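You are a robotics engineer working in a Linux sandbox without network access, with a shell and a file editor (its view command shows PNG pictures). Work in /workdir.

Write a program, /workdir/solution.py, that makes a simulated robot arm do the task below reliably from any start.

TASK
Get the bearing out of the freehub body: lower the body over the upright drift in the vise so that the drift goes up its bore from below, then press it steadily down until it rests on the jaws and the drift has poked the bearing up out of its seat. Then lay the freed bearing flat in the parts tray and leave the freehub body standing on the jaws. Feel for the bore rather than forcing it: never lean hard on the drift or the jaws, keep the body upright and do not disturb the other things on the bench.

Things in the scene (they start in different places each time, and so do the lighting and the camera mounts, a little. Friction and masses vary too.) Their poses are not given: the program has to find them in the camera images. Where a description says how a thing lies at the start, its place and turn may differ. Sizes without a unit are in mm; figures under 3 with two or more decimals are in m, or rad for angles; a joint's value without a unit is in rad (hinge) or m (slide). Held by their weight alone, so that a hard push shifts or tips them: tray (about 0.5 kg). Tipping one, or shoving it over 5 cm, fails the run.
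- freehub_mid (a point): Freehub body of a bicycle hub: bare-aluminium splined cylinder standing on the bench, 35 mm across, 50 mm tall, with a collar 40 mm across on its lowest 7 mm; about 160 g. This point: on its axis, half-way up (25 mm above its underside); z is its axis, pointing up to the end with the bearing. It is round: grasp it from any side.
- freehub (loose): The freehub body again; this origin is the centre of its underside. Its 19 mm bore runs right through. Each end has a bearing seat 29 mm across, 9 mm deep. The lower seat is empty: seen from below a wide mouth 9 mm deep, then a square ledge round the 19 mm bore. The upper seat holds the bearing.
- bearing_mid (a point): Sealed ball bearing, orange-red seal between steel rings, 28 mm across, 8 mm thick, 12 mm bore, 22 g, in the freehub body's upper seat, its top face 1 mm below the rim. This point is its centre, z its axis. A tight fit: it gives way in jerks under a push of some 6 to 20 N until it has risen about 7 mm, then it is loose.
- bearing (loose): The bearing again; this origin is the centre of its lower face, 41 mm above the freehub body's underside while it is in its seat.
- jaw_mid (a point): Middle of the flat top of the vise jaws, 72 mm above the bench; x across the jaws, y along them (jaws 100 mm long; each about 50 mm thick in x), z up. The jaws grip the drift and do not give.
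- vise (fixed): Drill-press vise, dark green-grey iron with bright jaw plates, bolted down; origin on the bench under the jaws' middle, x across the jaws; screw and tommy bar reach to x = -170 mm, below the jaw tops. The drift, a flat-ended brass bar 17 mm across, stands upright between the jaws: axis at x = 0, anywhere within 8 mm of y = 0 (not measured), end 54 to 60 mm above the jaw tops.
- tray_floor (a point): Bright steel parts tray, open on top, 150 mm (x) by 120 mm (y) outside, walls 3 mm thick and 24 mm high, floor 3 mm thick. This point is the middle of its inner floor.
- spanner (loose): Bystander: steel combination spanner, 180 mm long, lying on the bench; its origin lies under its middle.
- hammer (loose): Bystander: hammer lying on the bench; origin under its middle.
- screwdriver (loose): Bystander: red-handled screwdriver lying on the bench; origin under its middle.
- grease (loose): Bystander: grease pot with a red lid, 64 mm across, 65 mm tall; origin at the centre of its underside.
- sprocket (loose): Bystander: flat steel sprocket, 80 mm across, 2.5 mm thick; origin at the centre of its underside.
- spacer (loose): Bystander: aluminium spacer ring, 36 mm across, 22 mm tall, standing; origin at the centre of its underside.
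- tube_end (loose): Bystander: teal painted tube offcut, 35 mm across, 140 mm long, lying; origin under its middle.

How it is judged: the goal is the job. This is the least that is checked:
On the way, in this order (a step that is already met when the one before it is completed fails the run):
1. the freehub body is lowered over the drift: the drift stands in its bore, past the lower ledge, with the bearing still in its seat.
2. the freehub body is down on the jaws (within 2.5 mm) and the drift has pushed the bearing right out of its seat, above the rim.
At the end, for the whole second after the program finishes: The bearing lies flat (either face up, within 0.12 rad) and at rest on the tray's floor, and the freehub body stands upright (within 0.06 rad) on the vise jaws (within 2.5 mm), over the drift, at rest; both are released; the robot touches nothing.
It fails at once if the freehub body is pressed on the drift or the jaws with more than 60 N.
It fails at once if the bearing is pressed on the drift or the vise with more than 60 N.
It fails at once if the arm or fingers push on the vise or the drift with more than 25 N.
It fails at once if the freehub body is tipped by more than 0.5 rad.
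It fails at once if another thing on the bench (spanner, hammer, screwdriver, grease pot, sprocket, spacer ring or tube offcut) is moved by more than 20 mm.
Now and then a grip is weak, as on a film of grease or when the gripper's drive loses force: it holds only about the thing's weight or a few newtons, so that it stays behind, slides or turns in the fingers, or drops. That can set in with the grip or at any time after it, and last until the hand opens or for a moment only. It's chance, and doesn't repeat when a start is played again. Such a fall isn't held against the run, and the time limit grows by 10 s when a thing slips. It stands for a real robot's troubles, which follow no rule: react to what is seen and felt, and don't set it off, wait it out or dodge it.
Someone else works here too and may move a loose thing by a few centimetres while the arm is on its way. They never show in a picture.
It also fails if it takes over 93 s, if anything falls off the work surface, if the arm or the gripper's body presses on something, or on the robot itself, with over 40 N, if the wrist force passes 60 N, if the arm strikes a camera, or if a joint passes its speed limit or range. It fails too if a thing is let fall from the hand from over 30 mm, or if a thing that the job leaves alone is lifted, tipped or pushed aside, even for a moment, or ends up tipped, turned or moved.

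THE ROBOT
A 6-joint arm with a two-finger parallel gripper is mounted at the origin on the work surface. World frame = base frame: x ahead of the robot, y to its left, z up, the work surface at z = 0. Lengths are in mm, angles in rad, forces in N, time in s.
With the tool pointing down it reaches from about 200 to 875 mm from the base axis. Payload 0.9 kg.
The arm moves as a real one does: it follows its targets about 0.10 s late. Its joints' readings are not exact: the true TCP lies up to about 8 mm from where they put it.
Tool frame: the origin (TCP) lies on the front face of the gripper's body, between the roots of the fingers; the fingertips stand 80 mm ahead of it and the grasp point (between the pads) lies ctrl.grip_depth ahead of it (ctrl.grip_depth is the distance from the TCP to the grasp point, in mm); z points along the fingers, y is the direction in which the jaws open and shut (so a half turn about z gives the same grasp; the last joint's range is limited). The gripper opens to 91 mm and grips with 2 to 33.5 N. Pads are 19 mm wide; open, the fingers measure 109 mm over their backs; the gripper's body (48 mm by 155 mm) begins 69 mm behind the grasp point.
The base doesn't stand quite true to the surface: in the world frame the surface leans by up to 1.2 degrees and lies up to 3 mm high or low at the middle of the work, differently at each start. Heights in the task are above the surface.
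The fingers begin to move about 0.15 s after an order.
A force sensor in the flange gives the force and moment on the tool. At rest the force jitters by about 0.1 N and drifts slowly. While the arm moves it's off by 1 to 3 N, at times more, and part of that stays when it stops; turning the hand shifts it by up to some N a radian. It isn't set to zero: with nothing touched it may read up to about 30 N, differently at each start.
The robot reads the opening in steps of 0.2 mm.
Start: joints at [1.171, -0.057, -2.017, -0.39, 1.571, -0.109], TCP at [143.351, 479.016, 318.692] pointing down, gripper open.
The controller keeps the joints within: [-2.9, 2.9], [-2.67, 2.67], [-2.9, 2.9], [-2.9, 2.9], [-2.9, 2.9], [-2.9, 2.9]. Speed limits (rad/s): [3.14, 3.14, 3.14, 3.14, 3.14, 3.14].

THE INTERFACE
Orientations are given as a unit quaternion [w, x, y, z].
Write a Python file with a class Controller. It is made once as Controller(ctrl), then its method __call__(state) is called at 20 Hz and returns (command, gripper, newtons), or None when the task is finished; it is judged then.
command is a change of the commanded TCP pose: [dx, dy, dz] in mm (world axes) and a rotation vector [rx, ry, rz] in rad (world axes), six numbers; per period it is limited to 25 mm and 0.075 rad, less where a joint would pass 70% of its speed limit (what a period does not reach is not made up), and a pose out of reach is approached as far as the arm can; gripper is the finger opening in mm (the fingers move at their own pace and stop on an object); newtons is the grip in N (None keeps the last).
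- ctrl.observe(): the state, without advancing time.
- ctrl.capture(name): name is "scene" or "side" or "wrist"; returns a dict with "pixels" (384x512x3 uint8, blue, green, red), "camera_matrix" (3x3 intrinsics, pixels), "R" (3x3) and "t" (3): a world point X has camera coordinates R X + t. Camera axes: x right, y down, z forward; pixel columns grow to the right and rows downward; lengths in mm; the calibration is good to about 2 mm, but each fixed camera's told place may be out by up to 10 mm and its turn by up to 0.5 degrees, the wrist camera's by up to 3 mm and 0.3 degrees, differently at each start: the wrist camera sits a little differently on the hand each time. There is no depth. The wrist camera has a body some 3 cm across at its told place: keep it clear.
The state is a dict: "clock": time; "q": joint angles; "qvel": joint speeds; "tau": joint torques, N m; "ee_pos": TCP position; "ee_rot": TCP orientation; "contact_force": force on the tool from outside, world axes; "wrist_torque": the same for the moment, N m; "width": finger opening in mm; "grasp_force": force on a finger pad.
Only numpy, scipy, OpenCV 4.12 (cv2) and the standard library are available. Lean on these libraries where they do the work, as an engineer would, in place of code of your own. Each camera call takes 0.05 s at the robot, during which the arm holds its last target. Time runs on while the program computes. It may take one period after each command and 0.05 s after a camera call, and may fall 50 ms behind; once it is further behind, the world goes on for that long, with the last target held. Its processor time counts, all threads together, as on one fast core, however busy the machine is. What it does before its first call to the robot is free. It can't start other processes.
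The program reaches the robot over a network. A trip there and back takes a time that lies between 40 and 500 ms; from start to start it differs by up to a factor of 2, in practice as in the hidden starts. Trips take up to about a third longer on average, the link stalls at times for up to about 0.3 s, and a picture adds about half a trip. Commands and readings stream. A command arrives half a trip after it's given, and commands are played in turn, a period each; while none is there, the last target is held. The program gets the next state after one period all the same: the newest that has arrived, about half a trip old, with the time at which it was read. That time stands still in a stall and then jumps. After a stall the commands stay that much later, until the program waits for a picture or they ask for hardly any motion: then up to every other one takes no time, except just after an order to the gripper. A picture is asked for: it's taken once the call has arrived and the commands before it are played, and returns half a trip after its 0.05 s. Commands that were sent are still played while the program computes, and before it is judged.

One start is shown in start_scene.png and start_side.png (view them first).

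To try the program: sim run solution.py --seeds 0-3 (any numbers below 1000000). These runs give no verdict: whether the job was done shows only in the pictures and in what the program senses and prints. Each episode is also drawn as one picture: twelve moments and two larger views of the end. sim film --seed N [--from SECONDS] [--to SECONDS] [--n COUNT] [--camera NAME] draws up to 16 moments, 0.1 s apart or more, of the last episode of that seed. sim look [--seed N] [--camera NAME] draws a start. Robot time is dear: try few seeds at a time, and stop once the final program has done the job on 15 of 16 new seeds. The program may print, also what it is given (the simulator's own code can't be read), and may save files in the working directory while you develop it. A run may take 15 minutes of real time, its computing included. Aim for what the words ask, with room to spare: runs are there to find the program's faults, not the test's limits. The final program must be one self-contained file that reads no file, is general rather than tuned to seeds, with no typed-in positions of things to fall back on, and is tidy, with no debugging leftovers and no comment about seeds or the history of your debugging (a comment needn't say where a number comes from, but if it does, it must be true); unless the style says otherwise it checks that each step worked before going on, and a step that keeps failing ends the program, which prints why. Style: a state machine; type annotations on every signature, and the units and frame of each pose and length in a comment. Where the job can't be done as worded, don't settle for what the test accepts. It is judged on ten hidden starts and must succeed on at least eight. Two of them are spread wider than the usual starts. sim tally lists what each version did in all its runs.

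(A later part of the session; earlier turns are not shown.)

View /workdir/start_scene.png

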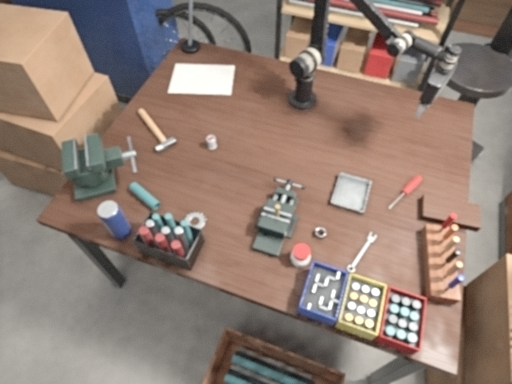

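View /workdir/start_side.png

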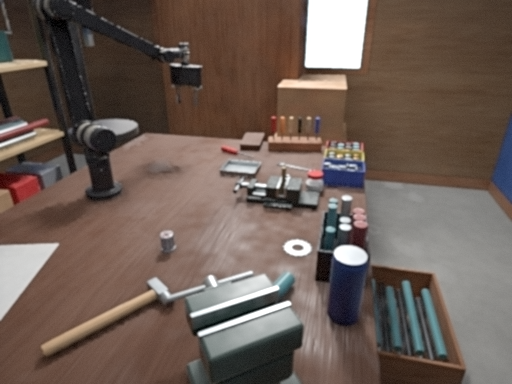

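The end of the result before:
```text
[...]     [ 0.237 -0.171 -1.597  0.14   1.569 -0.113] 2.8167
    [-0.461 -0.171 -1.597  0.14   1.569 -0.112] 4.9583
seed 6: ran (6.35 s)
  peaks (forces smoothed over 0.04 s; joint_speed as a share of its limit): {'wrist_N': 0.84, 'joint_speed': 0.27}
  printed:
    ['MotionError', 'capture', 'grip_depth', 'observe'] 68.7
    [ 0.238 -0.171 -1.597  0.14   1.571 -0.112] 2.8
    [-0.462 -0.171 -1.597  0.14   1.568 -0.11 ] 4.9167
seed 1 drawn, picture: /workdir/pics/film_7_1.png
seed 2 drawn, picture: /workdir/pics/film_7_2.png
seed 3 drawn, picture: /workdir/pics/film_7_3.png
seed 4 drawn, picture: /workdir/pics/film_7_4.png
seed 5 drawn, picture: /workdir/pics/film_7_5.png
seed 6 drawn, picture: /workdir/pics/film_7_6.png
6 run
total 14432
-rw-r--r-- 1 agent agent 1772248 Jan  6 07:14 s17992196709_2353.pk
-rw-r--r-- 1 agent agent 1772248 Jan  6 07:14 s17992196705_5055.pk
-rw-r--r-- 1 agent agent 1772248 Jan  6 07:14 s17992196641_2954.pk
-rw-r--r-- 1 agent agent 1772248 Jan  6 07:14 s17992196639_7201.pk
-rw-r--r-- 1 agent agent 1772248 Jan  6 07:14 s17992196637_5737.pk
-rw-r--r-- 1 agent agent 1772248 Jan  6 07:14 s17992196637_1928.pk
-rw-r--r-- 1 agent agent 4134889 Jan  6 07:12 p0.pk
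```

```bash
cd /workdir; python3 -c "
import cv2,numpy as np,pickle,glob
rs=[pickle.load(open(f,'rb')) for f in sorted(glob.glob('data/s*.pk'))]
cv2.imwrite('m.png',np.vstack([np.hstack([r[1][1]['pixels'],r[2][1]['pixels'],q[1][1]['pixels'],q[2][1]['pixels']]) for r,q in zip(rs[::2],rs[1::2])]))"
```

View /workdir/m.png

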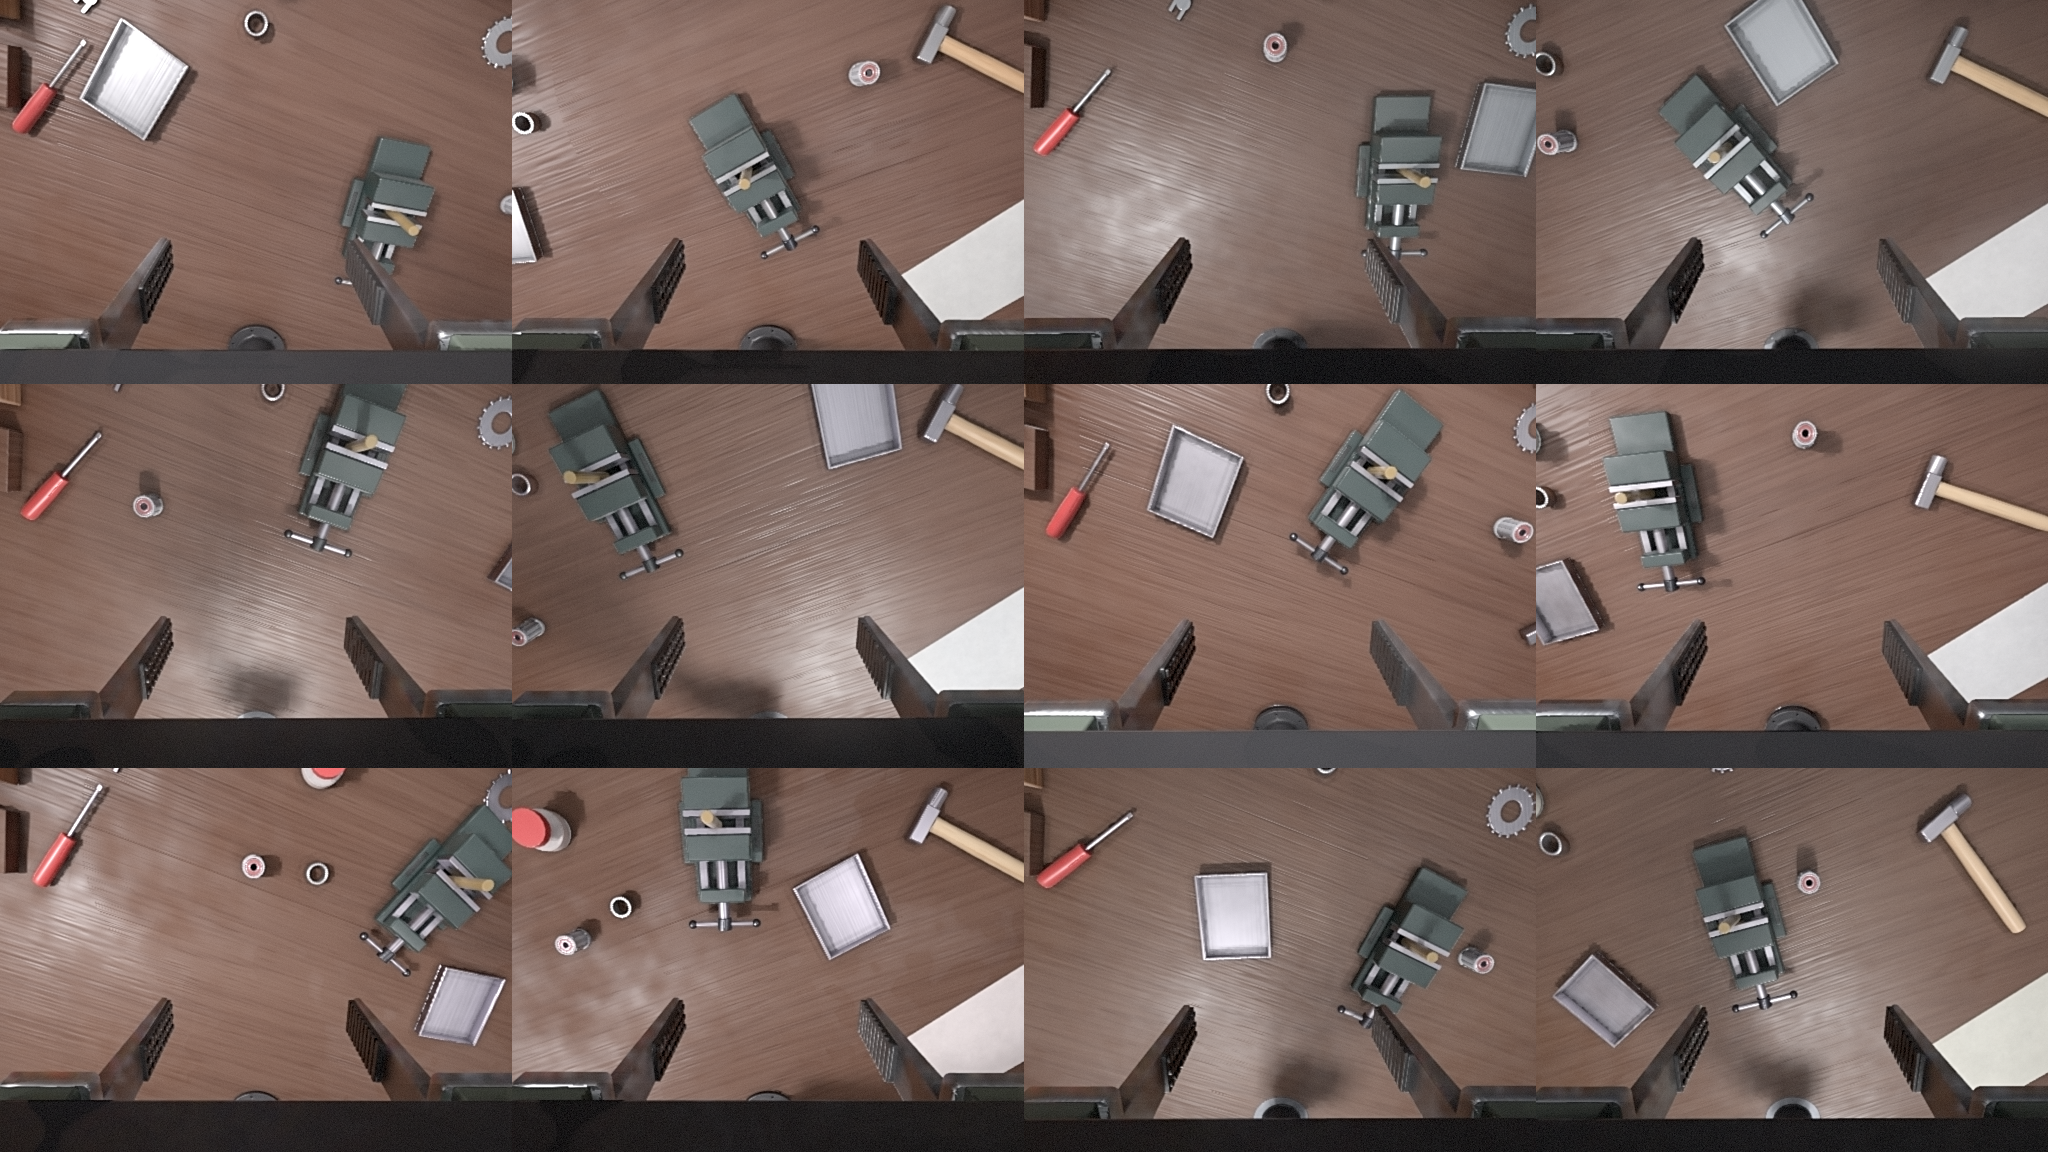

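```bash
cd /workdir; cat > z.py <<'E'
import cv2,numpy as np,pickle,glob
rs=[pickle.load(open(f,'rb')) for f in sorted(glob.glob('data/s*.pk'))]
P=[(0,2,356,72),(1,1,251,46),(2,1,144,122),(3,2,269,49),(4,1,254,98),(4,2,54,177),(5,2,273,114),(0,2,232,183),(1,2,178,157),(2,1,371,59),(3,1,366,88),(4,2,195,50),(5,2,189,159),(5,1,408,189)]
t=[];t2=[]
for i,j,u,v in P:
    c=cv2.resize(rs[i][j][1]['pixels'][v-20:v+20,u-20:u+20],None,fx=6,fy=6,interpolation=0);t.append(c)
    l=cv2.cvtColor(c,cv2.COLOR_BGR2LAB)[...,1 if len(t)<8 else 2].astype(float);t2.append(cv2.cvtColor(np.clip((l-120)*5,0,255).astype('u1'),8))
cv2.imwrite('m.png',np.vstack([np.hstack(t[:7]),np.hstack(t2[:7]),np.hstack(t[7:]),np.hstack(t2[7:])]))
def bp(d,u,v,z):
    c=-d['R'].T@d['t'];w=d['R'].T@np.linalg.solve(d['camera_matrix'],[u,v,1]);return c+w*(z-c[2])/w[2]
print(bp(rs[1][1][1],251,46,49),bp(rs[1][2][1],178,157,129),bp(rs[1][1][1],401,182,129),bp(rs[1][2][1],246,46,24))
for r in rs: print(r[1][1]['camera_matrix'].ravel())
E
python3 z.py
```

View /workdir/m.png

```text
[592.06184637 222.99394678  49.        ] [481.11788362 -55.55095845 129.        ] [482.03407382 -59.8999565  129.        ] [ 601.82201151 -206.06233547   24.        ]
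[316.07636396   0.         254.24170568   0.         316.07636396
 189.32921599   0.           0.           1.        ]
[316.07636396   0.         254.24170568   0.         316.07636396
 189.32921599   0.           0.           1.        ]
[316.07636396   0.         254.24170568   0.         316.07636396
 189.32921599   0.           0.           1.        ]
[316.07636396   0.         254.24170568   0.         316.07636396
 189.32921599   0.           0.           1.        ]
[316.07636396   0.         254.24170568   0.         316.07636396
 189.32921599   0.           0.           1.        ]
[316.07636396   0.         254.24170568   0.         316.07636396
 189.32921599   0.           0.           1.        ]
```

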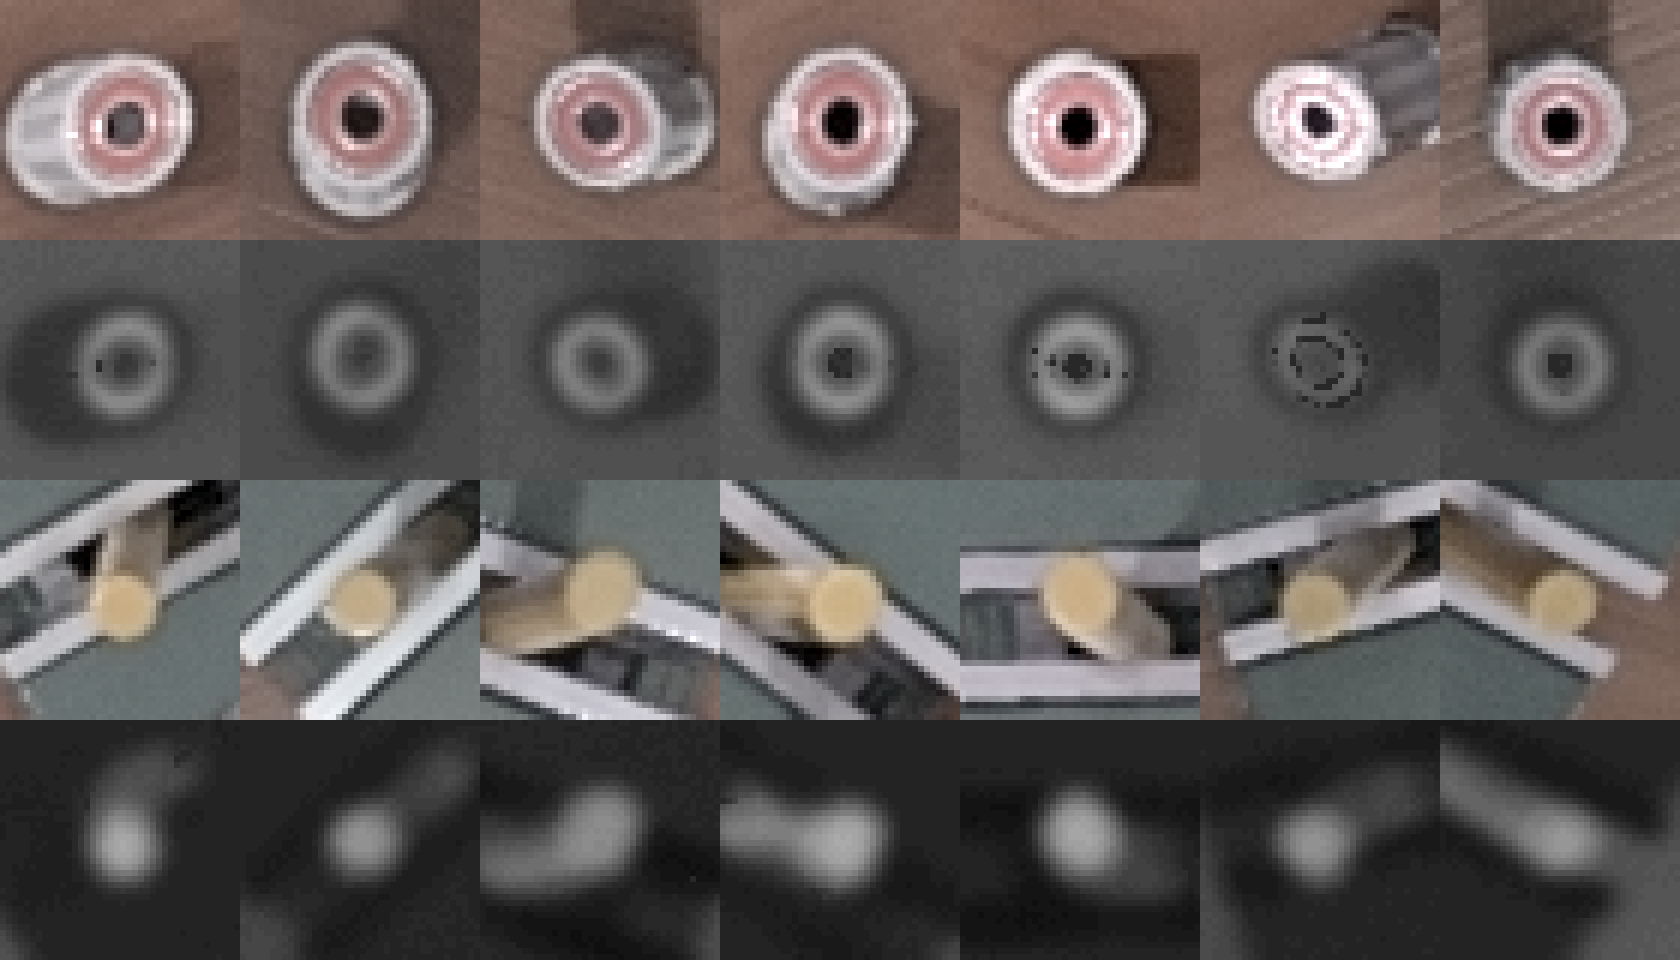

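```bash
cd /workdir; cat > probe3.py <<'E'
import numpy as np, pickle, time, os
from scipy.spatial.transform import Rotation as Ro
np.set_printoptions(precision=3,suppress=True,linewidth=160)
class Controller:
    def __init__(s,ctrl):
        s.c=ctrl; s.g=s.run(); s.rec=[]; s.st=None; s.w=91; s.log=[]; s.p=np.zeros(3); s.tag=''
    def __call__(s,st):
        s.st=st; s.log.append((s.tag,s.p.copy(),st))
        return next(s.g,None)
    def cap(s,n='wrist'):
        d=s.c.capture(n); st=s.c.observe(); s.rec.append((n,d,st))
    def wait(s,n):
        for i in range(n): yield (np.zeros(6),s.w,33.5)
    def move(s,p,R,T,n2=10):
        n=int(T*20); p0=s.p.copy(); rv=(R*s.R.inv()).as_rotvec(); l=0
        for i in range(1,n+1):
            u=i/n; u=u*u*(3-2*u); s.p=p0+(p-p0)*u
            yield (np.r_[(p-p0)*(u-l),rv*(u-l)],s.w,33.5); l=u
        s.R=R
        yield from s.wait(n2)
    def down(s,v,F,dmax):
        f0=s.st['contact_force'][2]
        for i in range(int(dmax/v*20)):
            if s.st['contact_force'][2]-f0>F: break
            s.p[2]-=v/20; yield ([0,0,-v/20,0,0,0],s.w,33.5)
    def run(s):
        s.p=np.array(s.st['ee_pos']); q=s.st['ee_rot']; s.R=Ro.from_quat(q,scalar_first=True)
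        D=Ro.from_rotvec([np.pi,0,0]); A=np.array
        s.cap()
        R=Ro.from_rotvec([0,0,.36])*D; x=R.apply([1,0,0]); h=A([592,223,0.])
        yield from s.move(h-70*x+[0,0,190],R,2.5); s.cap()
        yield from s.move(h+[0,0,160],R,1); s.cap()
        yield from s.move(h+[0,0,95],R,1); s.cap()
        s.w=0; s.tag='close'; yield from s.wait(30); s.cap()
        s.tag='table'; yield from s.down(2,18,6); yield from s.wait(15)
        s.tag='lift'; yield from s.move(h+[0,0,250],R,1.5); s.cap()
        R=Ro.from_rotvec([0,0,-.12])*D; x=R.apply([1,0,0]); h=A([481,-57,0.])
        s.tag='carry'
        yield from s.move(h-90*x+[0,0,240],R,2); s.cap()
        yield from s.move(h-40*x+[0,0,240],R,1); s.cap()
        yield from s.move(h+[0,0,240],R,1); s.cap(); s.cap('side')
        s.tag='down'; yield from s.down(8,4,40); yield from s.wait(15); s.cap(); s.cap('side')
        s.tag='more'; yield from s.down(2,8,3); yield from s.wait(15); s.cap()
        s.tag='up'; yield from s.move(s.p+[0,0,5],R,.5)
        pickle.dump((s.rec,s.log),open(f'data/q.pk','wb'))
E
sim run probe3.py --seeds 1; cat > z.py <<'E'
import cv2,numpy as np,pickle,glob
np.set_printoptions(precision=3,suppress=True,linewidth=160)
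rec,log=pickle.load(open('data/q.pk','rb'))
im=[r[1]['pixels'] for r in rec if r[0]=='wrist'][1:]
cv2.imwrite('m.png',np.vstack([np.hstack(im[i:i+3]) for i in (0,3,6)]))
for i,(t,p,s) in enumerate(log):
    if t in('table','more') or (t in ('close','down','up') and i%2) or (t=='carry' and i%5==0): print(t,round(s['clock'],2),p[2].round(2),(s['ee_pos']-p).round(2),s['contact_force'].round(1),s['wrist_torque'],round(s['width'],1),round(s['grasp_force'],1))
E
python3 z.py
```

View /workdir/m.png

```text
seed 1: ran (30.55 s)
  peaks (forces smoothed over 0.04 s; joint_speed as a share of its limit): {'wrist_N': 14.75, 'joint_speed': 0.19}
seed 1 drawn, picture: /workdir/pics/film_8_1.png
1 run
close 6.48 95.0 [ 1.11 -0.2   1.63] [-3.3 -6.9 -2.5] [-0.044  0.056 -0.12 ] 91.0 0.0
close 6.58 95.0 [ 1.1  -0.2   1.57] [-3.4 -7.  -2.5] [-0.042  0.055 -0.11 ] 91.0 0.0
close 6.68 95.0 [ 1.09 -0.21  1.53] [-3.4 -6.9 -2.8] [-0.047  0.053 -0.107] 86.9 0.0
close 6.78 95.0 [ 1.09 -0.2   1.52] [-3.3 -7.  -2.5] [-0.051  0.062 -0.105] 73.6 0.0
close 6.88 95.0 [ 1.09 -0.21  1.52] [-3.3 -6.5 -2.4] [-0.032  0.05  -0.115] 58.9 0.0
close 6.98 95.0 [ 1.09 -0.21  1.51] [-3.3 -6.9 -2.8] [-0.042  0.067 -0.119] 44.1 0.0
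close 7.08 95.0 [ 1.31 -0.94  1.51] [-3.1 -7.7 -2.8] [-0.064  0.118 -0.121] 34.3 33.4
close 7.18 95.0 [ 1.38 -1.07  1.5 ] [-3.7 -7.7 -3.2] [-0.074  0.102 -0.128] 34.3 33.4
close 7.28 95.0 [ 1.31 -0.89  1.51] [-2.7 -7.7 -2.8] [-0.048  0.014 -0.121] 34.3 33.4
close 7.38 95.0 [ 1.32 -0.92  1.51] [-3.1 -7.7 -2.6] [-0.045  0.046 -0.114] 34.3 33.4
close 7.48 95.0 [ 1.35 -0.99  1.5 ] [-3.6 -7.5 -2.6] [-0.067  0.095 -0.111] 34.3 33.4
close 7.58 95.0 [ 1.35 -1.    1.5 ] [-3.7 -7.9 -2.5] [-0.057  0.106 -0.1  ] 34.3 33.4
close 7.68 95.0 [ 1.35 -0.99  1.5 ] [-3.5 -7.9 -2.3] [-0.063  0.102 -0.121] 34.3 33.4
close 7.78 95.0 [ 1.35 -1.    1.5 ] [-3.7 -7.9 -2.8] [-0.051  0.096 -0.112] 34.3 33.4
close 7.88 95.0 [ 1.35 -0.99  1.5 ] [-3.6 -7.8 -2.4] [-0.06   0.087 -0.12 ] 34.3 33.4
table 8.1 94.9 [ 1.35 -1.    1.6 ] [-3.5 -7.8 -2.3] [-0.055  0.102 -0.119] 34.3 33.4
table 8.15 94.8 [ 1.35 -0.99  1.7 ] [-3.6 -7.6 -2.3] [-0.056  0.086 -0.116] 34.3 33.4
table 8.2 94.7 [ 1.36 -1.    1.8 ] [-3.6 -7.6 -2.2] [-0.073  0.131 -0.111] 34.3 33.4
table 8.25 94.6 [ 1.35 -0.98  1.89] [-4.1 -8.  -1.7] [-0.092  0.202 -0.111] 34.3 33.4
table 8.3 94.5 [ 1.36 -0.98  1.99] [-4.1 -8.  -1. ] [-0.085  0.177 -0.122] 34.3 33.4
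table 8.35 94.4 [ 1.39 -0.95  2.09] [-4.1 -8.1 -0.9] [-0.093  0.193 -0.129] 34.3 33.4
table 8.4 94.3 [ 1.43 -0.93  2.18] [-3.9 -7.9 -0.4] [-0.095  0.222 -0.117] 34.3 33.4
table 8.45 94.2 [ 1.47 -0.91  2.27] [-4.1 -7.7 -0.4] [-0.089  0.237 -0.112] 34.3 33.4
table 8.5 94.1 [ 1.51 -0.89  2.37] [-3.9 -7.9  0.6] [-0.101  0.256 -0.14 ] 34.3 33.4
table 8.55 94.0 [ 1.54 -0.86  2.46] [-4.4 -7.8  1.2] [-0.096  0.265 -0.119] 34.3 33.5
table 8.6 93.9 [ 1.58 -0.83  2.56] [-4.7 -7.8  1.3] [-0.135  0.276 -0.128] 34.3 33.5
table 8.65 93.8 [ 1.62 -0.84  2.65] [-4.9 -8.   2. ] [-0.131  0.338 -0.133] 34.3 33.4
table 8.7 93.7 [ 1.66 -0.84  2.74] [-5.2 -8.1  2.8] [-0.192  0.367 -0.126] 34.3 33.4
table 8.75 93.6 [ 1.71 -0.83  2.83] [-4.9 -8.2  3.4] [-0.199  0.391 -0.122] 34.3 33.4
table 8.8 93.5 [ 1.74 -0.82  2.92] [-5.4 -8.1  3.2] [-0.211  0.395 -0.118] 34.3 33.4
table 8.85 93.4 [ 1.77 -0.8   3.03] [-5.1 -8.   3.7] [-0.223  0.399 -0.119] 34.3 33.4
table 8.9 93.3 [ 1.8  -0.78  3.12] [-5.3 -8.1  4.5] [-0.219  0.412 -0.139] 34.3 33.4
table 8.95 93.2 [ 1.84 -0.77  3.22] [-5.3 -8.1  4.2] [-0.217  0.438 -0.115] 34.3 33.4
table 9.0 93.1 [ 1.86 -0.75  3.32] [-5.3 -8.3  4.6] [-0.202  0.453 -0.12 ] 34.3 33.4
table 9.05 93.0 [ 1.89 -0.73  3.41] [-5.3 -8.2  4.6] [-0.222  0.465 -0.117] 34.3 33.4
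table 9.1 92.9 [ 1.92 -0.72  3.51] [-5.6 -8.3  4.8] [-0.23   0.478 -0.126] 34.3 33.4
table 9.15 92.8 [ 1.97 -0.7   3.61] [-5.  -8.4  5.2] [-0.235  0.476 -0.112] 34.3 33.4
table 9.2 92.7 [ 2.02 -0.68  3.71] [-5.3 -8.3  5.2] [-0.244  0.479 -0.12 ] 34.3 33.4
table 9.25 92.6 [ 2.07 -0.65  3.8 ] [-5.  -8.1  5.4] [-0.249  0.493 -0.113] 34.3 33.4
table 9.3 92.5 [ 2.12 -0.63  3.91] [-5.3 -8.   5.7] [-0.23   0.509 -0.116] 34.3 33.4
table 9.35 92.4 [ 2.17 -0.61  4.  ] [-5.6 -8.3  5.7] [-0.231  0.521 -0.12 ] 34.3 33.4
table 9.4 92.3 [ 2.22 -0.58  4.1 ] [-5.6 -8.2  5.6] [-0.246  0.525 -0.13 ] 34.3 33.4
table 9.45 92.2 [ 2.27 -0.56  4.19] [-5.6 -8.5  6.2] [-0.235  0.536 -0.118] 34.3 33.4
table 9.5 92.1 [ 2.32 -0.54  4.29] [-5.4 -8.2  6. ] [-0.232  0.554 -0.111] 34.3 33.4
table 9.55 92.0 [ 2.37 -0.52  4.39] [-5.3 -8.1  6.3] [-0.247  0.564 -0.118] 34.3 33.4
table 9.6 91.9 [ 2.42 -0.5   4.48] [-5.3 -8.2  6.7] [-0.261  0.573 -0.108] 34.3 33.4
table 9.65 91.8 [ 2.47 -0.47  4.57] [-5.4 -8.4  6.8] [-0.26   0.561 -0.117] 34.3 33.4
table 9.7 91.7 [ 2.53 -0.45  4.68] [-5.5 -8.2  7.2] [-0.262  0.554 -0.126] 34.3 33.4
table 9.75 91.6 [ 2.58 -0.43  4.78] [-5.6 -8.2  7.7] [-0.257  0.593 -0.116] 34.3 33.4
table 9.8 91.5 [ 2.63 -0.41  4.87] [-6.2 -8.4  7.7] [-0.275  0.587 -0.126] 34.3 33.4
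table 9.85 91.4 [ 2.68 -0.39  4.97] [-6.2 -8.3  7.7] [-0.27   0.61  -0.122] 34.3 33.4
table 9.9 91.3 [ 2.73 -0.36  5.07] [-6.2 -8.5  7.6] [-0.264  0.626 -0.114] 34.3 33.4
table 9.95 91.2 [ 2.79 -0.34  5.17] [-6.4 -8.5  7.6] [-0.251  0.624 -0.136] 34.3 33.4
table 10.0 91.1 [ 2.83 -0.32  5.26] [-6.1 -8.5  7.5] [-0.285  0.638 -0.111] 34.3 33.4
table 10.05 91.0 [ 2.89 -0.3   5.36] [-6.1 -8.3  8.2] [-0.291  0.666 -0.12 ] 34.3 33.4
table 10.1 90.9 [ 2.94 -0.27  5.46] [-6.2 -8.5  7.8] [-0.283  0.662 -0.114] 34.3 33.4
table 10.15 90.8 [ 2.99 -0.25  5.56] [-5.9 -8.6  8.5] [-0.28   0.664 -0.13 ] 34.3 33.4
table 10.2 90.7 [ 3.04 -0.23  5.65] [-5.5 -8.9  8.7] [-0.289  0.664 -0.103] 34.3 33.4
table 10.25 90.6 [ 3.09 -0.2   5.75] [-5.9 -9.   8.4] [-0.289  0.698 -0.126] 34.3 33.4
table 10.3 90.5 [ 3.14 -0.18  5.85] [-5.9 -8.8  8.6] [-0.287  0.706 -0.14 ] 34.3 33.4
table 10.35 90.4 [ 3.2  -0.16  5.94] [-6.2 -9.1  9.1] [-0.293  0.697 -0.124] 34.3 33.4
table 10.4 90.3 [ 3.25 -0.14  6.04] [-5.8 -8.6  9.1] [-0.303  0.693 -0.135] 34.3 33.4
table 10.45 90.2 [ 3.3  -0.12  6.14] [-5.8 -8.5  9.6] [-0.303  0.725 -0.119] 34.3 33.4
table 10.5 90.1 [ 3.35 -0.1   6.23] [-5.9 -8.6  9.7] [-0.315  0.719 -0.132] 34.3 33.4
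table 10.55 90.0 [ 3.4  -0.07  6.33] [-5.6 -8.5  9.6] [-0.308  0.727 -0.127] 34.3 33.4
table 10.6 89.9 [ 3.45 -0.05  6.43] [-5.5 -8.7  9.7] [-0.292  0.751 -0.127] 34.3 33.4
table 10.65 89.8 [ 3.5  -0.03  6.53] [-5.9 -8.5 10.1] [-0.316  0.758 -0.133] 34.3 33.4
table 10.7 89.7 [ 3.55 -0.    6.62] [-5.9 -8.7 10.2] [-0.312  0.755 -0.131] 34.3 33.4
table 10.75 89.6 [3.61 0.02 6.72] [-5.7 -8.6 10.2] [-0.318  0.769 -0.127] 34.3 33.4
table 10.8 89.5 [3.66 0.04 6.82] [-6.  -8.9 10.4] [-0.331  0.765 -0.128] 34.3 33.4
table 10.85 89.4 [3.71 0.06 6.92] [-5.9 -8.5 10.5] [-0.322  0.797 -0.133] 34.3 33.4
table 10.9 89.3 [3.77 0.08 7.01] [-5.5 -8.8 10.9] [-0.328  0.798 -0.118] 34.3 33.4
table 10.95 89.2 [3.82 0.1  7.1 ] [-5.7 -8.6 10.8] [-0.325  0.813 -0.152] 34.3 33.4
table 11.0 89.1 [3.86 0.13 7.2 ] [-5.8 -9.1 10.7] [-0.343  0.82  -0.121] 34.3 33.4
table 11.05 89.0 [3.92 0.14 7.3 ] [-5.8 -8.4 11. ] [-0.332  0.821 -0.117] 34.3 33.4
table 11.1 89.0 [3.96 0.17 7.29] [-5.8 -8.7 11.2] [-0.336  0.848 -0.124] 34.3 33.4
table 11.15 89.0 [4.02 0.19 7.29] [-5.8 -8.7 10.7] [-0.329  0.841 -0.136] 34.3 33.4
table 11.2 89.0 [4.04 0.2  7.29] [-5.7 -8.8 11.2] [-0.339  0.855 -0.135] 34.3 33.4
table 11.25 89.0 [4.04 0.2  7.29] [-6.  -8.8 11.4] [-0.348  0.866 -0.133] 34.3 33.4
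table 11.3 89.0 [4.04 0.2  7.29] [-6.1 -8.8 11. ] [-0.342  0.884 -0.118] 34.3 33.4
table 11.35 89.0 [4.04 0.2  7.29] [-5.8 -8.9 11. ] [-0.35   0.88  -0.117] 34.3 33.4
table 11.4 89.0 [4.04 0.2  7.29] [-5.9 -8.8 11.5] [-0.356  0.87  -0.116] 34.3 33.4
table 11.45 89.0 [4.04 0.2  7.3 ] [-5.8 -8.8 11.2] [-0.339  0.865 -0.13 ] 34.3 33.4
table 11.5 89.0 [4.04 0.2  7.3 ] [-6.  -8.8 11.2] [-0.346  0.871 -0.127] 34.3 33.4
table 11.55 89.0 [4.04 0.2  7.3 ] [-5.7 -8.7 11.3] [-0.348  0.873 -0.127] 34.3 33.4
table 11.6 89.0 [4.04 0.19 7.3 ] [-5.9 -8.7 11.4] [-0.344  0.878 -0.135] 34.3 33.4
table 11.65 89.0 [4.04 0.2  7.29] [-5.8 -8.8 11.1] [-0.358  0.884 -0.123] 34.3 33.4
table 11.7 89.0 [4.04 0.2  7.29] [-6.  -9.2 11.4] [-0.336  0.872 -0.122] 34.3 33.4
table 11.75 89.0 [4.04 0.2  7.3 ] [-5.8 -8.6 11.3] [-0.343  0.873 -0.114] 34.3 33.4
table 11.8 89.0 [4.04 0.2  7.29] [-6.  -9.2 11.2] [-0.34   0.88  -0.128] 34.3 33.4
carry 14.16 249.57 [8.19 8.57 3.28] [-2.1 -6.1 -4.2] [-0.01   0.046 -0.107] 34.3 33.4
carry 14.41 248.44 [14.8  17.88  2.73] [-2.3 -5.6 -4.8] [ 0.002  0.044 -0.112] 34.3 33.4
carry 14.66 246.84 [19.56 23.96  3.16] [-2.4 -7.  -5.5] [-0.017  0.076 -0.124] 34.3 33.4
carry 14.91 245.0 [21.71 26.63  3.44] [-3.6 -6.9 -4. ] [-0.021  0.062 -0.119] 34.3 33.4
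carry 15.16 243.16 [21.23 25.92  3.52] [-3.8 -6.3 -5.7] [-0.035  0.1   -0.119] 34.3 33.4
carry 15.41 241.56 [18.37 20.32  3.67] [-3.1 -6.4 -4.3] [-0.02   0.076 -0.111] 34.3 33.4
carry 15.66 240.43 [12.46 12.49  3.36] [-4.9 -5.5 -5.5] [-0.038  0.098 -0.118] 34.3 33.4
carry 15.91 240.0 [4.13 2.53 2.41] [-4.8 -5.5 -5.6] [-0.055  0.102 -0.125] 34.3 33.4
carry 16.16 240.0 [ 1.16 -0.51  1.74] [-4.6 -6.6 -5. ] [-0.019  0.061 -0.145] 34.3 33.4
carry 16.41 240.0 [ 1.11 -0.42  1.64] [-5.  -6.7 -4.3] [-0.023  0.06  -0.136] 34.3 33.4
carry 16.77 240.0 [-5.78  0.58  0.42] [-4.7 -6.7 -5.5] [-0.012  0.132 -0.137] 34.3 33.4
carry 17.02 240.0 [-8.94  1.31  1.24] [-5.  -6.5 -4.6] [-0.025  0.073 -0.133] 34.3 33.4
carry 17.27 240.0 [-7.67  0.93  1.46] [-5.2 -6.8 -4.6] [-0.032  0.071 -0.124] 34.3 33.4
carry 17.52 240.0 [-1.69 -0.08  1.52] [-4.6 -6.6 -5. ] [-0.021  0.062 -0.134] 34.3 33.4
carry 17.77 240.0 [ 1.   -0.54  1.47] [-5.1 -5.6 -5.2] [-0.006  0.089 -0.129] 34.3 33.4
carry 18.02 240.0 [ 1.07 -0.28  1.51] [-5.  -5.6 -5.1] [-0.006  0.078 -0.101] 34.3 33.4
carry 18.39 240.0 [-3.38  0.34  1.52] [-4.7 -6.2 -5. ] [-0.006  0.083 -0.133] 34.3 33.4
carry 18.64 240.0 [-6.59  0.7   1.55] [-4.4 -6.7 -4.3] [-0.014  0.064 -0.133] 34.3 33.4
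carry 18.89 240.0 [-5.83  0.59  1.54] [-5.5 -6.7 -4.5] [-0.026  0.074 -0.143] 34.3 33.4
carry 19.14 240.0 [-1.09  0.02  1.53] [-4.8 -6.9 -4.9] [-0.025  0.07  -0.129] 34.3 33.4
carry 19.39 240.0 [ 1.08 -0.23  1.51] [-4.2 -6.4 -5.4] [-0.01   0.058 -0.108] 34.3 33.4
carry 19.64 240.0 [ 1.1  -0.23  1.54] [-4.4 -6.9 -5. ] [-0.029  0.07  -0.145] 34.3 33.4
down 19.97 239.2 [ 1.12 -0.23  2.34] [-4.3 -6.1 -5.1] [-0.036  0.073 -0.129] 34.3 33.4
down 20.07 238.4 [ 1.33 -0.28  2.91] [-5.4 -6.7 -5.2] [-0.025  0.091 -0.132] 34.3 33.4
down 20.17 237.6 [ 1.7  -0.37  3.42] [-4.9 -6.1 -5.6] [ 0.002  0.099 -0.141] 34.3 33.4
down 20.27 236.8 [ 1.97 -0.43  3.78] [-4.6 -6.3 -5.6] [-0.031  0.084 -0.143] 34.3 33.4
down 20.37 236.0 [ 1.73 -0.38  3.44] [-4.7 -6.3 -5.4] [ 0.003  0.086 -0.124] 34.3 33.4
down 20.47 235.2 [ 1.47 -0.32  3.08] [-4.2 -6.8 -5.5] [-0.025  0.067 -0.119] 34.3 33.4
down 20.57 234.4 [ 1.31 -0.28  2.87] [-4.1 -7.  -4.7] [-0.017  0.065 -0.123] 34.3 33.4
down 20.67 233.6 [ 1.22 -0.26  2.75] [-4.2 -7.2 -4.7] [-0.02   0.062 -0.143] 34.3 33.4
down 20.77 232.8 [ 1.17 -0.24  2.69] [-4.8 -7.3 -4. ] [-0.027  0.056 -0.138] 34.3 33.4
down 20.87 232.0 [ 1.14 -0.25  2.65] [-4.6 -7.3 -5. ] [-0.033  0.078 -0.143] 34.3 33.4
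down 20.97 231.2 [ 1.12 -0.24  2.63] [-4.3 -6.5 -4.7] [-0.021  0.067 -0.125] 34.3 33.4
down 21.07 230.4 [ 1.11 -0.24  2.62] [-4.5 -6.7 -4.4] [-0.022  0.08  -0.134] 34.3 33.4
down 21.17 229.6 [ 1.11 -0.24  2.61] [-4.1 -6.8 -5. ] [-0.023  0.071 -0.122] 34.3 33.4
down 21.27 228.8 [ 1.11 -0.24  2.61] [-3.9 -6.4 -5.2] [-0.018  0.079 -0.106] 34.3 33.4
down 21.37 228.0 [ 1.11 -0.24  2.61] [-4.2 -6.4 -4.7] [-0.02   0.059 -0.108] 34.3 33.4
down 21.47 227.2 [ 1.11 -0.24  2.6 ] [-4.8 -6.4 -4.6] [-0.014  0.07  -0.127] 34.3 33.4
down 21.57 226.4 [ 1.1  -0.24  2.6 ] [-4.4 -6.6 -4.4] [-0.017  0.06  -0.129] 34.3 33.4
down 21.67 225.6 [ 1.11 -0.24  2.61] [-4.9 -6.6 -4.1] [-0.006  0.072 -0.123] 34.3 33.4
down 21.77 224.8 [ 1.1  -0.24  2.61] [-4.3 -6.3 -4.4] [-0.031  0.06  -0.119] 34.3 33.4
down 21.87 224.0 [ 1.1  -0.24  2.61] [-4.7 -6.5 -4.1] [-0.034  0.061 -0.119] 34.3 33.4
down 21.97 223.2 [ 1.1  -0.23  2.61] [-5.1 -6.4 -5.1] [-0.015  0.069 -0.135] 34.3 33.4
down 22.07 222.4 [ 1.11 -0.24  2.61] [-3.9 -6.3 -4.7] [ 0.002  0.064 -0.129] 34.3 33.4
down 22.17 221.6 [ 1.1  -0.23  2.61] [-4.3 -6.2 -4.8] [-0.013  0.083 -0.13 ] 34.3 33.4
down 22.27 220.8 [ 1.11 -0.24  2.61] [-3.9 -6.7 -4.8] [-0.024  0.068 -0.138] 34.3 33.4
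down 22.37 220.0 [ 1.1  -0.24  2.61] [-4.5 -6.1 -4.4] [-0.03   0.062 -0.13 ] 34.3 33.4
down 22.47 219.2 [ 1.1  -0.24  2.61] [-4.7 -6.4 -4.2] [-0.031  0.077 -0.141] 34.3 33.4
down 22.57 218.4 [ 1.1  -0.24  2.6 ] [-4.7 -6.  -4.4] [-0.01   0.061 -0.128] 34.3 33.4
down 22.67 217.6 [ 1.1  -0.24  2.6 ] [-4.6 -6.2 -4.5] [-0.016  0.054 -0.122] 34.3 33.4
down 22.77 216.8 [ 1.1  -0.24  2.6 ] [-4.2 -6.2 -4.2] [-0.023  0.059 -0.126] 34.3 33.4
down 22.87 216.0 [ 1.1  -0.24  2.61] [-3.9 -6.1 -4.3] [-0.011  0.058 -0.105] 34.3 33.4
down 22.97 215.2 [ 1.22 -0.27  2.82] [-4.5 -5.6 -3.6] [-0.019  0.079 -0.122] 34.3 33.4
down 23.07 214.4 [ 1.27 -0.35  2.86] [-4.3 -5.6 -4.1] [-0.132 -0.008 -0.11 ] 34.3 33.4
down 23.17 213.6 [ 1.29 -0.36  2.86] [-3.9 -6.9 -4.1] [-0.162 -0.037 -0.132] 34.3 33.4
down 23.27 212.8 [ 1.28 -0.37  2.85] [-3.5 -6.8 -4.4] [-0.176 -0.063 -0.107] 34.3 33.4
down 23.37 212.0 [ 1.27 -0.37  2.84] [-3.7 -7.6 -4.2] [-0.19  -0.085 -0.119] 34.3 33.4
down 23.47 211.2 [ 1.26 -0.37  2.83] [-3.4 -7.2 -4. ] [-0.214 -0.087 -0.119] 34.3 33.4
down 23.57 210.4 [ 1.25 -0.38  2.82] [-3.9 -6.9 -4.6] [-0.236 -0.099 -0.105] 34.3 33.4
down 23.67 209.6 [ 1.23 -0.38  2.8 ] [-3.5 -7.5 -4.4] [-0.257 -0.133 -0.115] 34.3 33.4
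down 23.77 208.8 [ 1.22 -0.38  2.79] [-3.  -7.7 -4.5] [-0.279 -0.124 -0.119] 34.3 33.4
down 23.87 208.0 [ 1.21 -0.39  2.78] [-3.2 -7.8 -4.3] [-0.306 -0.148 -0.125] 34.3 33.4
down 23.97 207.2 [ 1.2  -0.39  2.77] [-2.6 -7.1 -4.3] [-0.299 -0.171 -0.127] 34.3 33.4
down 24.07 206.4 [ 1.2  -0.38  2.77] [-3.2 -8.  -4.9] [-0.326 -0.173 -0.135] 34.3 33.4
down 24.17 205.6 [ 1.21 -0.37  2.77] [-3.6 -7.7 -4. ] [-0.351 -0.197 -0.114] 34.3 33.4
down 24.27 204.8 [ 1.21 -0.37  2.77] [-3.5 -8.2 -3.8] [-0.345 -0.213 -0.125] 34.3 33.4
down 24.37 204.0 [ 1.21 -0.36  2.77] [-3.  -7.8 -4.4] [-0.384 -0.212 -0.124] 34.3 33.4
down 24.47 203.2 [ 1.2  -0.36  2.76] [-3.5 -8.3 -4.3] [-0.402 -0.23  -0.132] 34.3 33.4
down 24.57 202.4 [ 1.2  -0.36  2.75] [-3.  -8.3 -4.4] [-0.423 -0.247 -0.123] 34.3 33.4
down 24.67 201.6 [ 1.2  -0.36  2.75] [-2.6 -8.1 -4.1] [-0.418 -0.257 -0.115] 34.3 33.4
down 24.77 200.8 [ 1.19 -0.36  2.74] [-2.4 -8.4 -4.1] [-0.453 -0.27  -0.124] 34.3 33.4
down 24.87 200.0 [ 1.19 -0.36  2.73] [-2.7 -8.8 -3.8] [-0.461 -0.271 -0.138] 34.3 33.4
down 24.97 200.0 [ 1.18 -0.35  1.96] [-2.3 -8.6 -4.6] [-0.471 -0.304 -0.12 ] 34.3 33.4
down 25.07 200.0 [ 1.17 -0.36  1.67] [-2.2 -9.  -4.3] [-0.476 -0.302 -0.134] 34.3 33.4
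down 25.17 200.0 [ 1.17 -0.36  1.65] [-2.3 -8.8 -4. ] [-0.486 -0.3   -0.103] 34.3 33.4
down 25.27 200.0 [ 1.17 -0.36  1.65] [-2.  -9.1 -3.9] [-0.489 -0.3   -0.128] 34.3 33.4
down 25.37 200.0 [ 1.17 -0.35  1.65] [-2.3 -9.  -4.1] [-0.511 -0.317 -0.119] 34.3 33.4
down 25.47 200.0 [ 1.17 -0.35  1.64] [-2.3 -8.9 -4. ] [-0.525 -0.32  -0.138] 34.3 33.4
down 25.57 200.0 [ 1.16 -0.35  1.64] [-2.1 -8.9 -4. ] [-0.52  -0.324 -0.118] 34.3 33.4
more 25.89 199.9 [ 1.16 -0.35  1.73] [-1.8 -8.9 -4. ] [-0.563 -0.36  -0.119] 34.3 33.4
more 25.94 199.8 [ 1.16 -0.34  1.83] [-1.7 -9.  -3.5] [-0.555 -0.371 -0.114] 34.3 33.4
more 25.99 199.7 [ 1.15 -0.34  1.9 ] [-1.7 -9.2 -3.8] [-0.567 -0.366 -0.126] 34.3 33.4
more 26.04 199.6 [ 1.15 -0.34  1.91] [-1.6 -9.5 -3.9] [-0.567 -0.368 -0.127] 34.3 33.4
more 26.09 199.5 [ 1.14 -0.34  1.9 ] [-1.6 -9.6 -3.9] [-0.576 -0.388 -0.121] 34.3 33.4
more 26.14 199.4 [ 1.14 -0.34  1.89] [-1.8 -9.7 -4.5] [-0.569 -0.374 -0.131] 34.3 33.4
more 26.19 199.3 [ 1.15 -0.34  1.89] [-2.2 -9.3 -4.4] [-0.58  -0.367 -0.138] 34.3 33.4
more 26.24 199.2 [ 1.14 -0.34  1.89] [-1.5 -9.2 -4.5] [-0.596 -0.378 -0.125] 34.3 33.4
more 26.29 199.1 [ 1.14 -0.35  1.88] [-1.7 -9.3 -4.3] [-0.593 -0.388 -0.126] 34.3 33.4
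more 26.34 199.0 [ 1.15 -0.34  1.87] [-1.4 -9.  -4.1] [-0.611 -0.39  -0.127] 34.3 33.4
more 26.39 198.9 [ 1.15 -0.34  1.87] [-1.8 -9.4 -4.3] [-0.594 -0.387 -0.127] 34.3 33.4
more 26.44 198.8 [ 1.14 -0.34  1.86] [-1.7 -9.6 -4.3] [-0.599 -0.395 -0.121] 34.3 33.4
more 26.49 198.7 [ 1.14 -0.34  1.86] [-1.8 -9.6 -4.6] [-0.592 -0.387 -0.126] 34.3 33.4
more 26.54 198.6 [ 1.14 -0.34  1.86] [-1.8 -9.6 -4.7] [-0.62  -0.398 -0.117] 34.3 33.4
more 26.59 198.5 [ 1.13 -0.34  1.85] [-2.  -9.4 -4.3] [-0.611 -0.389 -0.135] 34.3 33.4
more 26.64 198.4 [ 1.13 -0.34  1.86] [-1.8 -9.7 -4.1] [-0.616 -0.399 -0.119] 34.3 33.4
more 26.69 198.3 [ 1.14 -0.35  1.86] [-2.1 -9.7 -3.6] [-0.625 -0.425 -0.12 ] 34.3 33.4
more 26.74 198.2 [ 1.14 -0.34  1.86] [ -1.6 -10.1  -4.3] [-0.617 -0.402 -0.125] 34.3 33.4
more 26.79 198.1 [ 1.13 -0.34  1.85] [-1.7 -9.7 -3.8] [-0.624 -0.407 -0.13 ] 34.3 33.4
more 26.84 198.0 [ 1.13 -0.34  1.85] [-2.1 -9.8 -3.9] [-0.627 -0.409 -0.122] 34.3 33.4
more 26.89 197.9 [ 1.13 -0.34  1.85] [-2.  -9.9 -4. ] [-0.627 -0.418 -0.134] 34.3 33.4
more 26.94 197.8 [ 1.13 -0.34  1.85] [-2.  -9.8 -4.4] [-0.637 -0.415 -0.126] 34.3 33.4
more 26.99 197.7 [ 1.13 -0.34  1.85] [-1.6 -9.4 -4.3] [-0.627 -0.406 -0.12 ] 34.3 33.4
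more 27.04 197.6 [ 1.13 -0.34  1.85] [-1.7 -9.8 -4. ] [-0.633 -0.426 -0.121] 34.3 33.4
more 27.09 197.5 [ 1.13 -0.34  1.85] [-1.7 -9.8 -4.3] [-0.644 -0.429 -0.128] 34.3 33.4
more 27.14 197.4 [ 1.13 -0.34  1.85] [ -1.8 -10.1  -4.4] [-0.651 -0.421 -0.13 ] 34.3 33.4
more 27.19 197.3 [ 1.13 -0.34  1.84] [-1.7 -9.9 -4. ] [-0.646 -0.408 -0.125] 34.3 33.4
more 27.24 197.2 [ 1.13 -0.34  1.84] [-1.7 -9.8 -4.1] [-0.644 -0.42  -0.119] 34.3 33.4
more 27.29 197.1 [ 1.13 -0.34  1.85] [-1.5 -9.9 -4.6] [-0.659 -0.422 -0.124] 34.3 33.4
more 27.34 197.0 [ 1.13 -0.34  1.84] [-1.5 -9.8 -4.2] [-0.651 -0.431 -0.114] 34.3 33.4
more 27.39 197.0 [ 1.12 -0.35  1.74] [-1.9 -9.8 -4.5] [-0.638 -0.422 -0.124] 34.3 33.4
more 27.44 197.0 [ 1.12 -0.34  1.65] [-1.9 -9.5 -4.2] [-0.651 -0.433 -0.136] 34.3 33.4
more 27.49 197.0 [ 1.12 -0.34  1.6 ] [-2.1 -9.8 -4.5] [-0.662 -0.418 -0.124] 34.3 33.4
more 27.54 197.0 [ 1.13 -0.34  1.59] [-1.4 -9.8 -4.4] [-0.664 -0.423 -0.129] 34.3 33.4
more 27.59 197.0 [ 1.13 -0.34  1.59] [ -1.8 -10.2  -4.5] [-0.653 -0.417 -0.129] 34.3 33.4
more 27.64 197.0 [ 1.12 -0.34  1.59] [-1.8 -9.9 -4.6] [-0.65  -0.418 -0.126] 34.3 33.4
more 27.69 197.0 [ 1.12 -0.34  1.58] [-1.9 -9.8 -4.2] [-0.666 -0.438 -0.119] 34.3 33.4
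more 27.74 197.0 [ 1.12 -0.34  1.58] [ -2.  -10.2  -3.8] [-0.665 -0.447 -0.122] 34.3 33.4
more 27.79 197.0 [ 1.12 -0.34  1.58] [-1.6 -9.9 -4.3] [-0.655 -0.437 -0.135] 34.3 33.4
more 27.84 197.0 [ 1.12 -0.34  1.58] [ -1.8 -10.   -4.4] [-0.677 -0.433 -0.154] 34.3 33.4
more 27.89 197.0 [ 1.12 -0.34  1.59] [-1.9 -9.9 -4.1] [-0.662 -0.426 -0.129] 34.3 33.4
more 27.94 197.0 [ 1.12 -0.34  1.58] [-1.7 -9.7 -4.2] [-0.67  -0.424 -0.129] 34.3 33.4
more 27.99 197.0 [ 1.12 -0.35  1.58] [-1.7 -9.9 -4.2] [-0.678 -0.429 -0.117] 34.3 33.4
more 28.04 197.0 [ 1.12 -0.34  1.58] [ -1.8 -10.   -4.3] [-0.667 -0.443 -0.121] 34.3 33.4
more 28.09 197.0 [ 1.12 -0.34  1.57] [ -2.  -10.1  -4.2] [-0.674 -0.445 -0.116] 34.3 33.4
up 28.31 197.52 [ 1.12 -0.34  1.06] [-2.  -9.9 -4.2] [-0.687 -0.453 -0.127] 34.3 33.4
up 28.41 198.76 [ 1.11 -0.33 -0.19] [ -1.4 -10.1  -4.5] [-0.684 -0.463 -0.137] 34.3 33.4
up 28.51 200.24 [ 0.89 -0.38 -1.65] [  1.5 -12.1  -5.8] [-0.996 -1.    -0.079] 34.3 33.4
up 28.61 201.48 [ 0.59 -0.57 -2.22] [  1.8 -13.2  -7. ] [-1.186 -1.01  -0.11 ] 34.3 33.4
up 28.71 202.0 [ 0.6  -0.57 -1.58] [  1.3 -12.5  -7.9] [-1.175 -1.024 -0.1  ] 34.3 33.4
up 28.81 202.0 [ 0.61 -0.57 -0.83] [  2.  -13.1  -7.3] [-1.187 -1.029 -0.122] 34.3 33.4
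up 28.91 202.0 [ 0.59 -0.57 -0.68] [  1.8 -12.7  -7.8] [-1.171 -1.061 -0.106] 34.3 33.4
up 29.01 202.0 [ 0.6  -0.57 -0.67] [  1.9 -12.3  -7.7] [-1.186 -1.067 -0.106] 34.3 33.4
up 29.11 202.0 [ 0.6  -0.57 -0.67] [  1.9 -12.4  -7.9] [-1.162 -1.079 -0.114] 34.3 33.4
up 29.21 202.0 [ 0.6  -0.57 -0.67] [  2.2 -12.5  -7.8] [-1.186 -1.07  -0.117] 34.3 33.4
```

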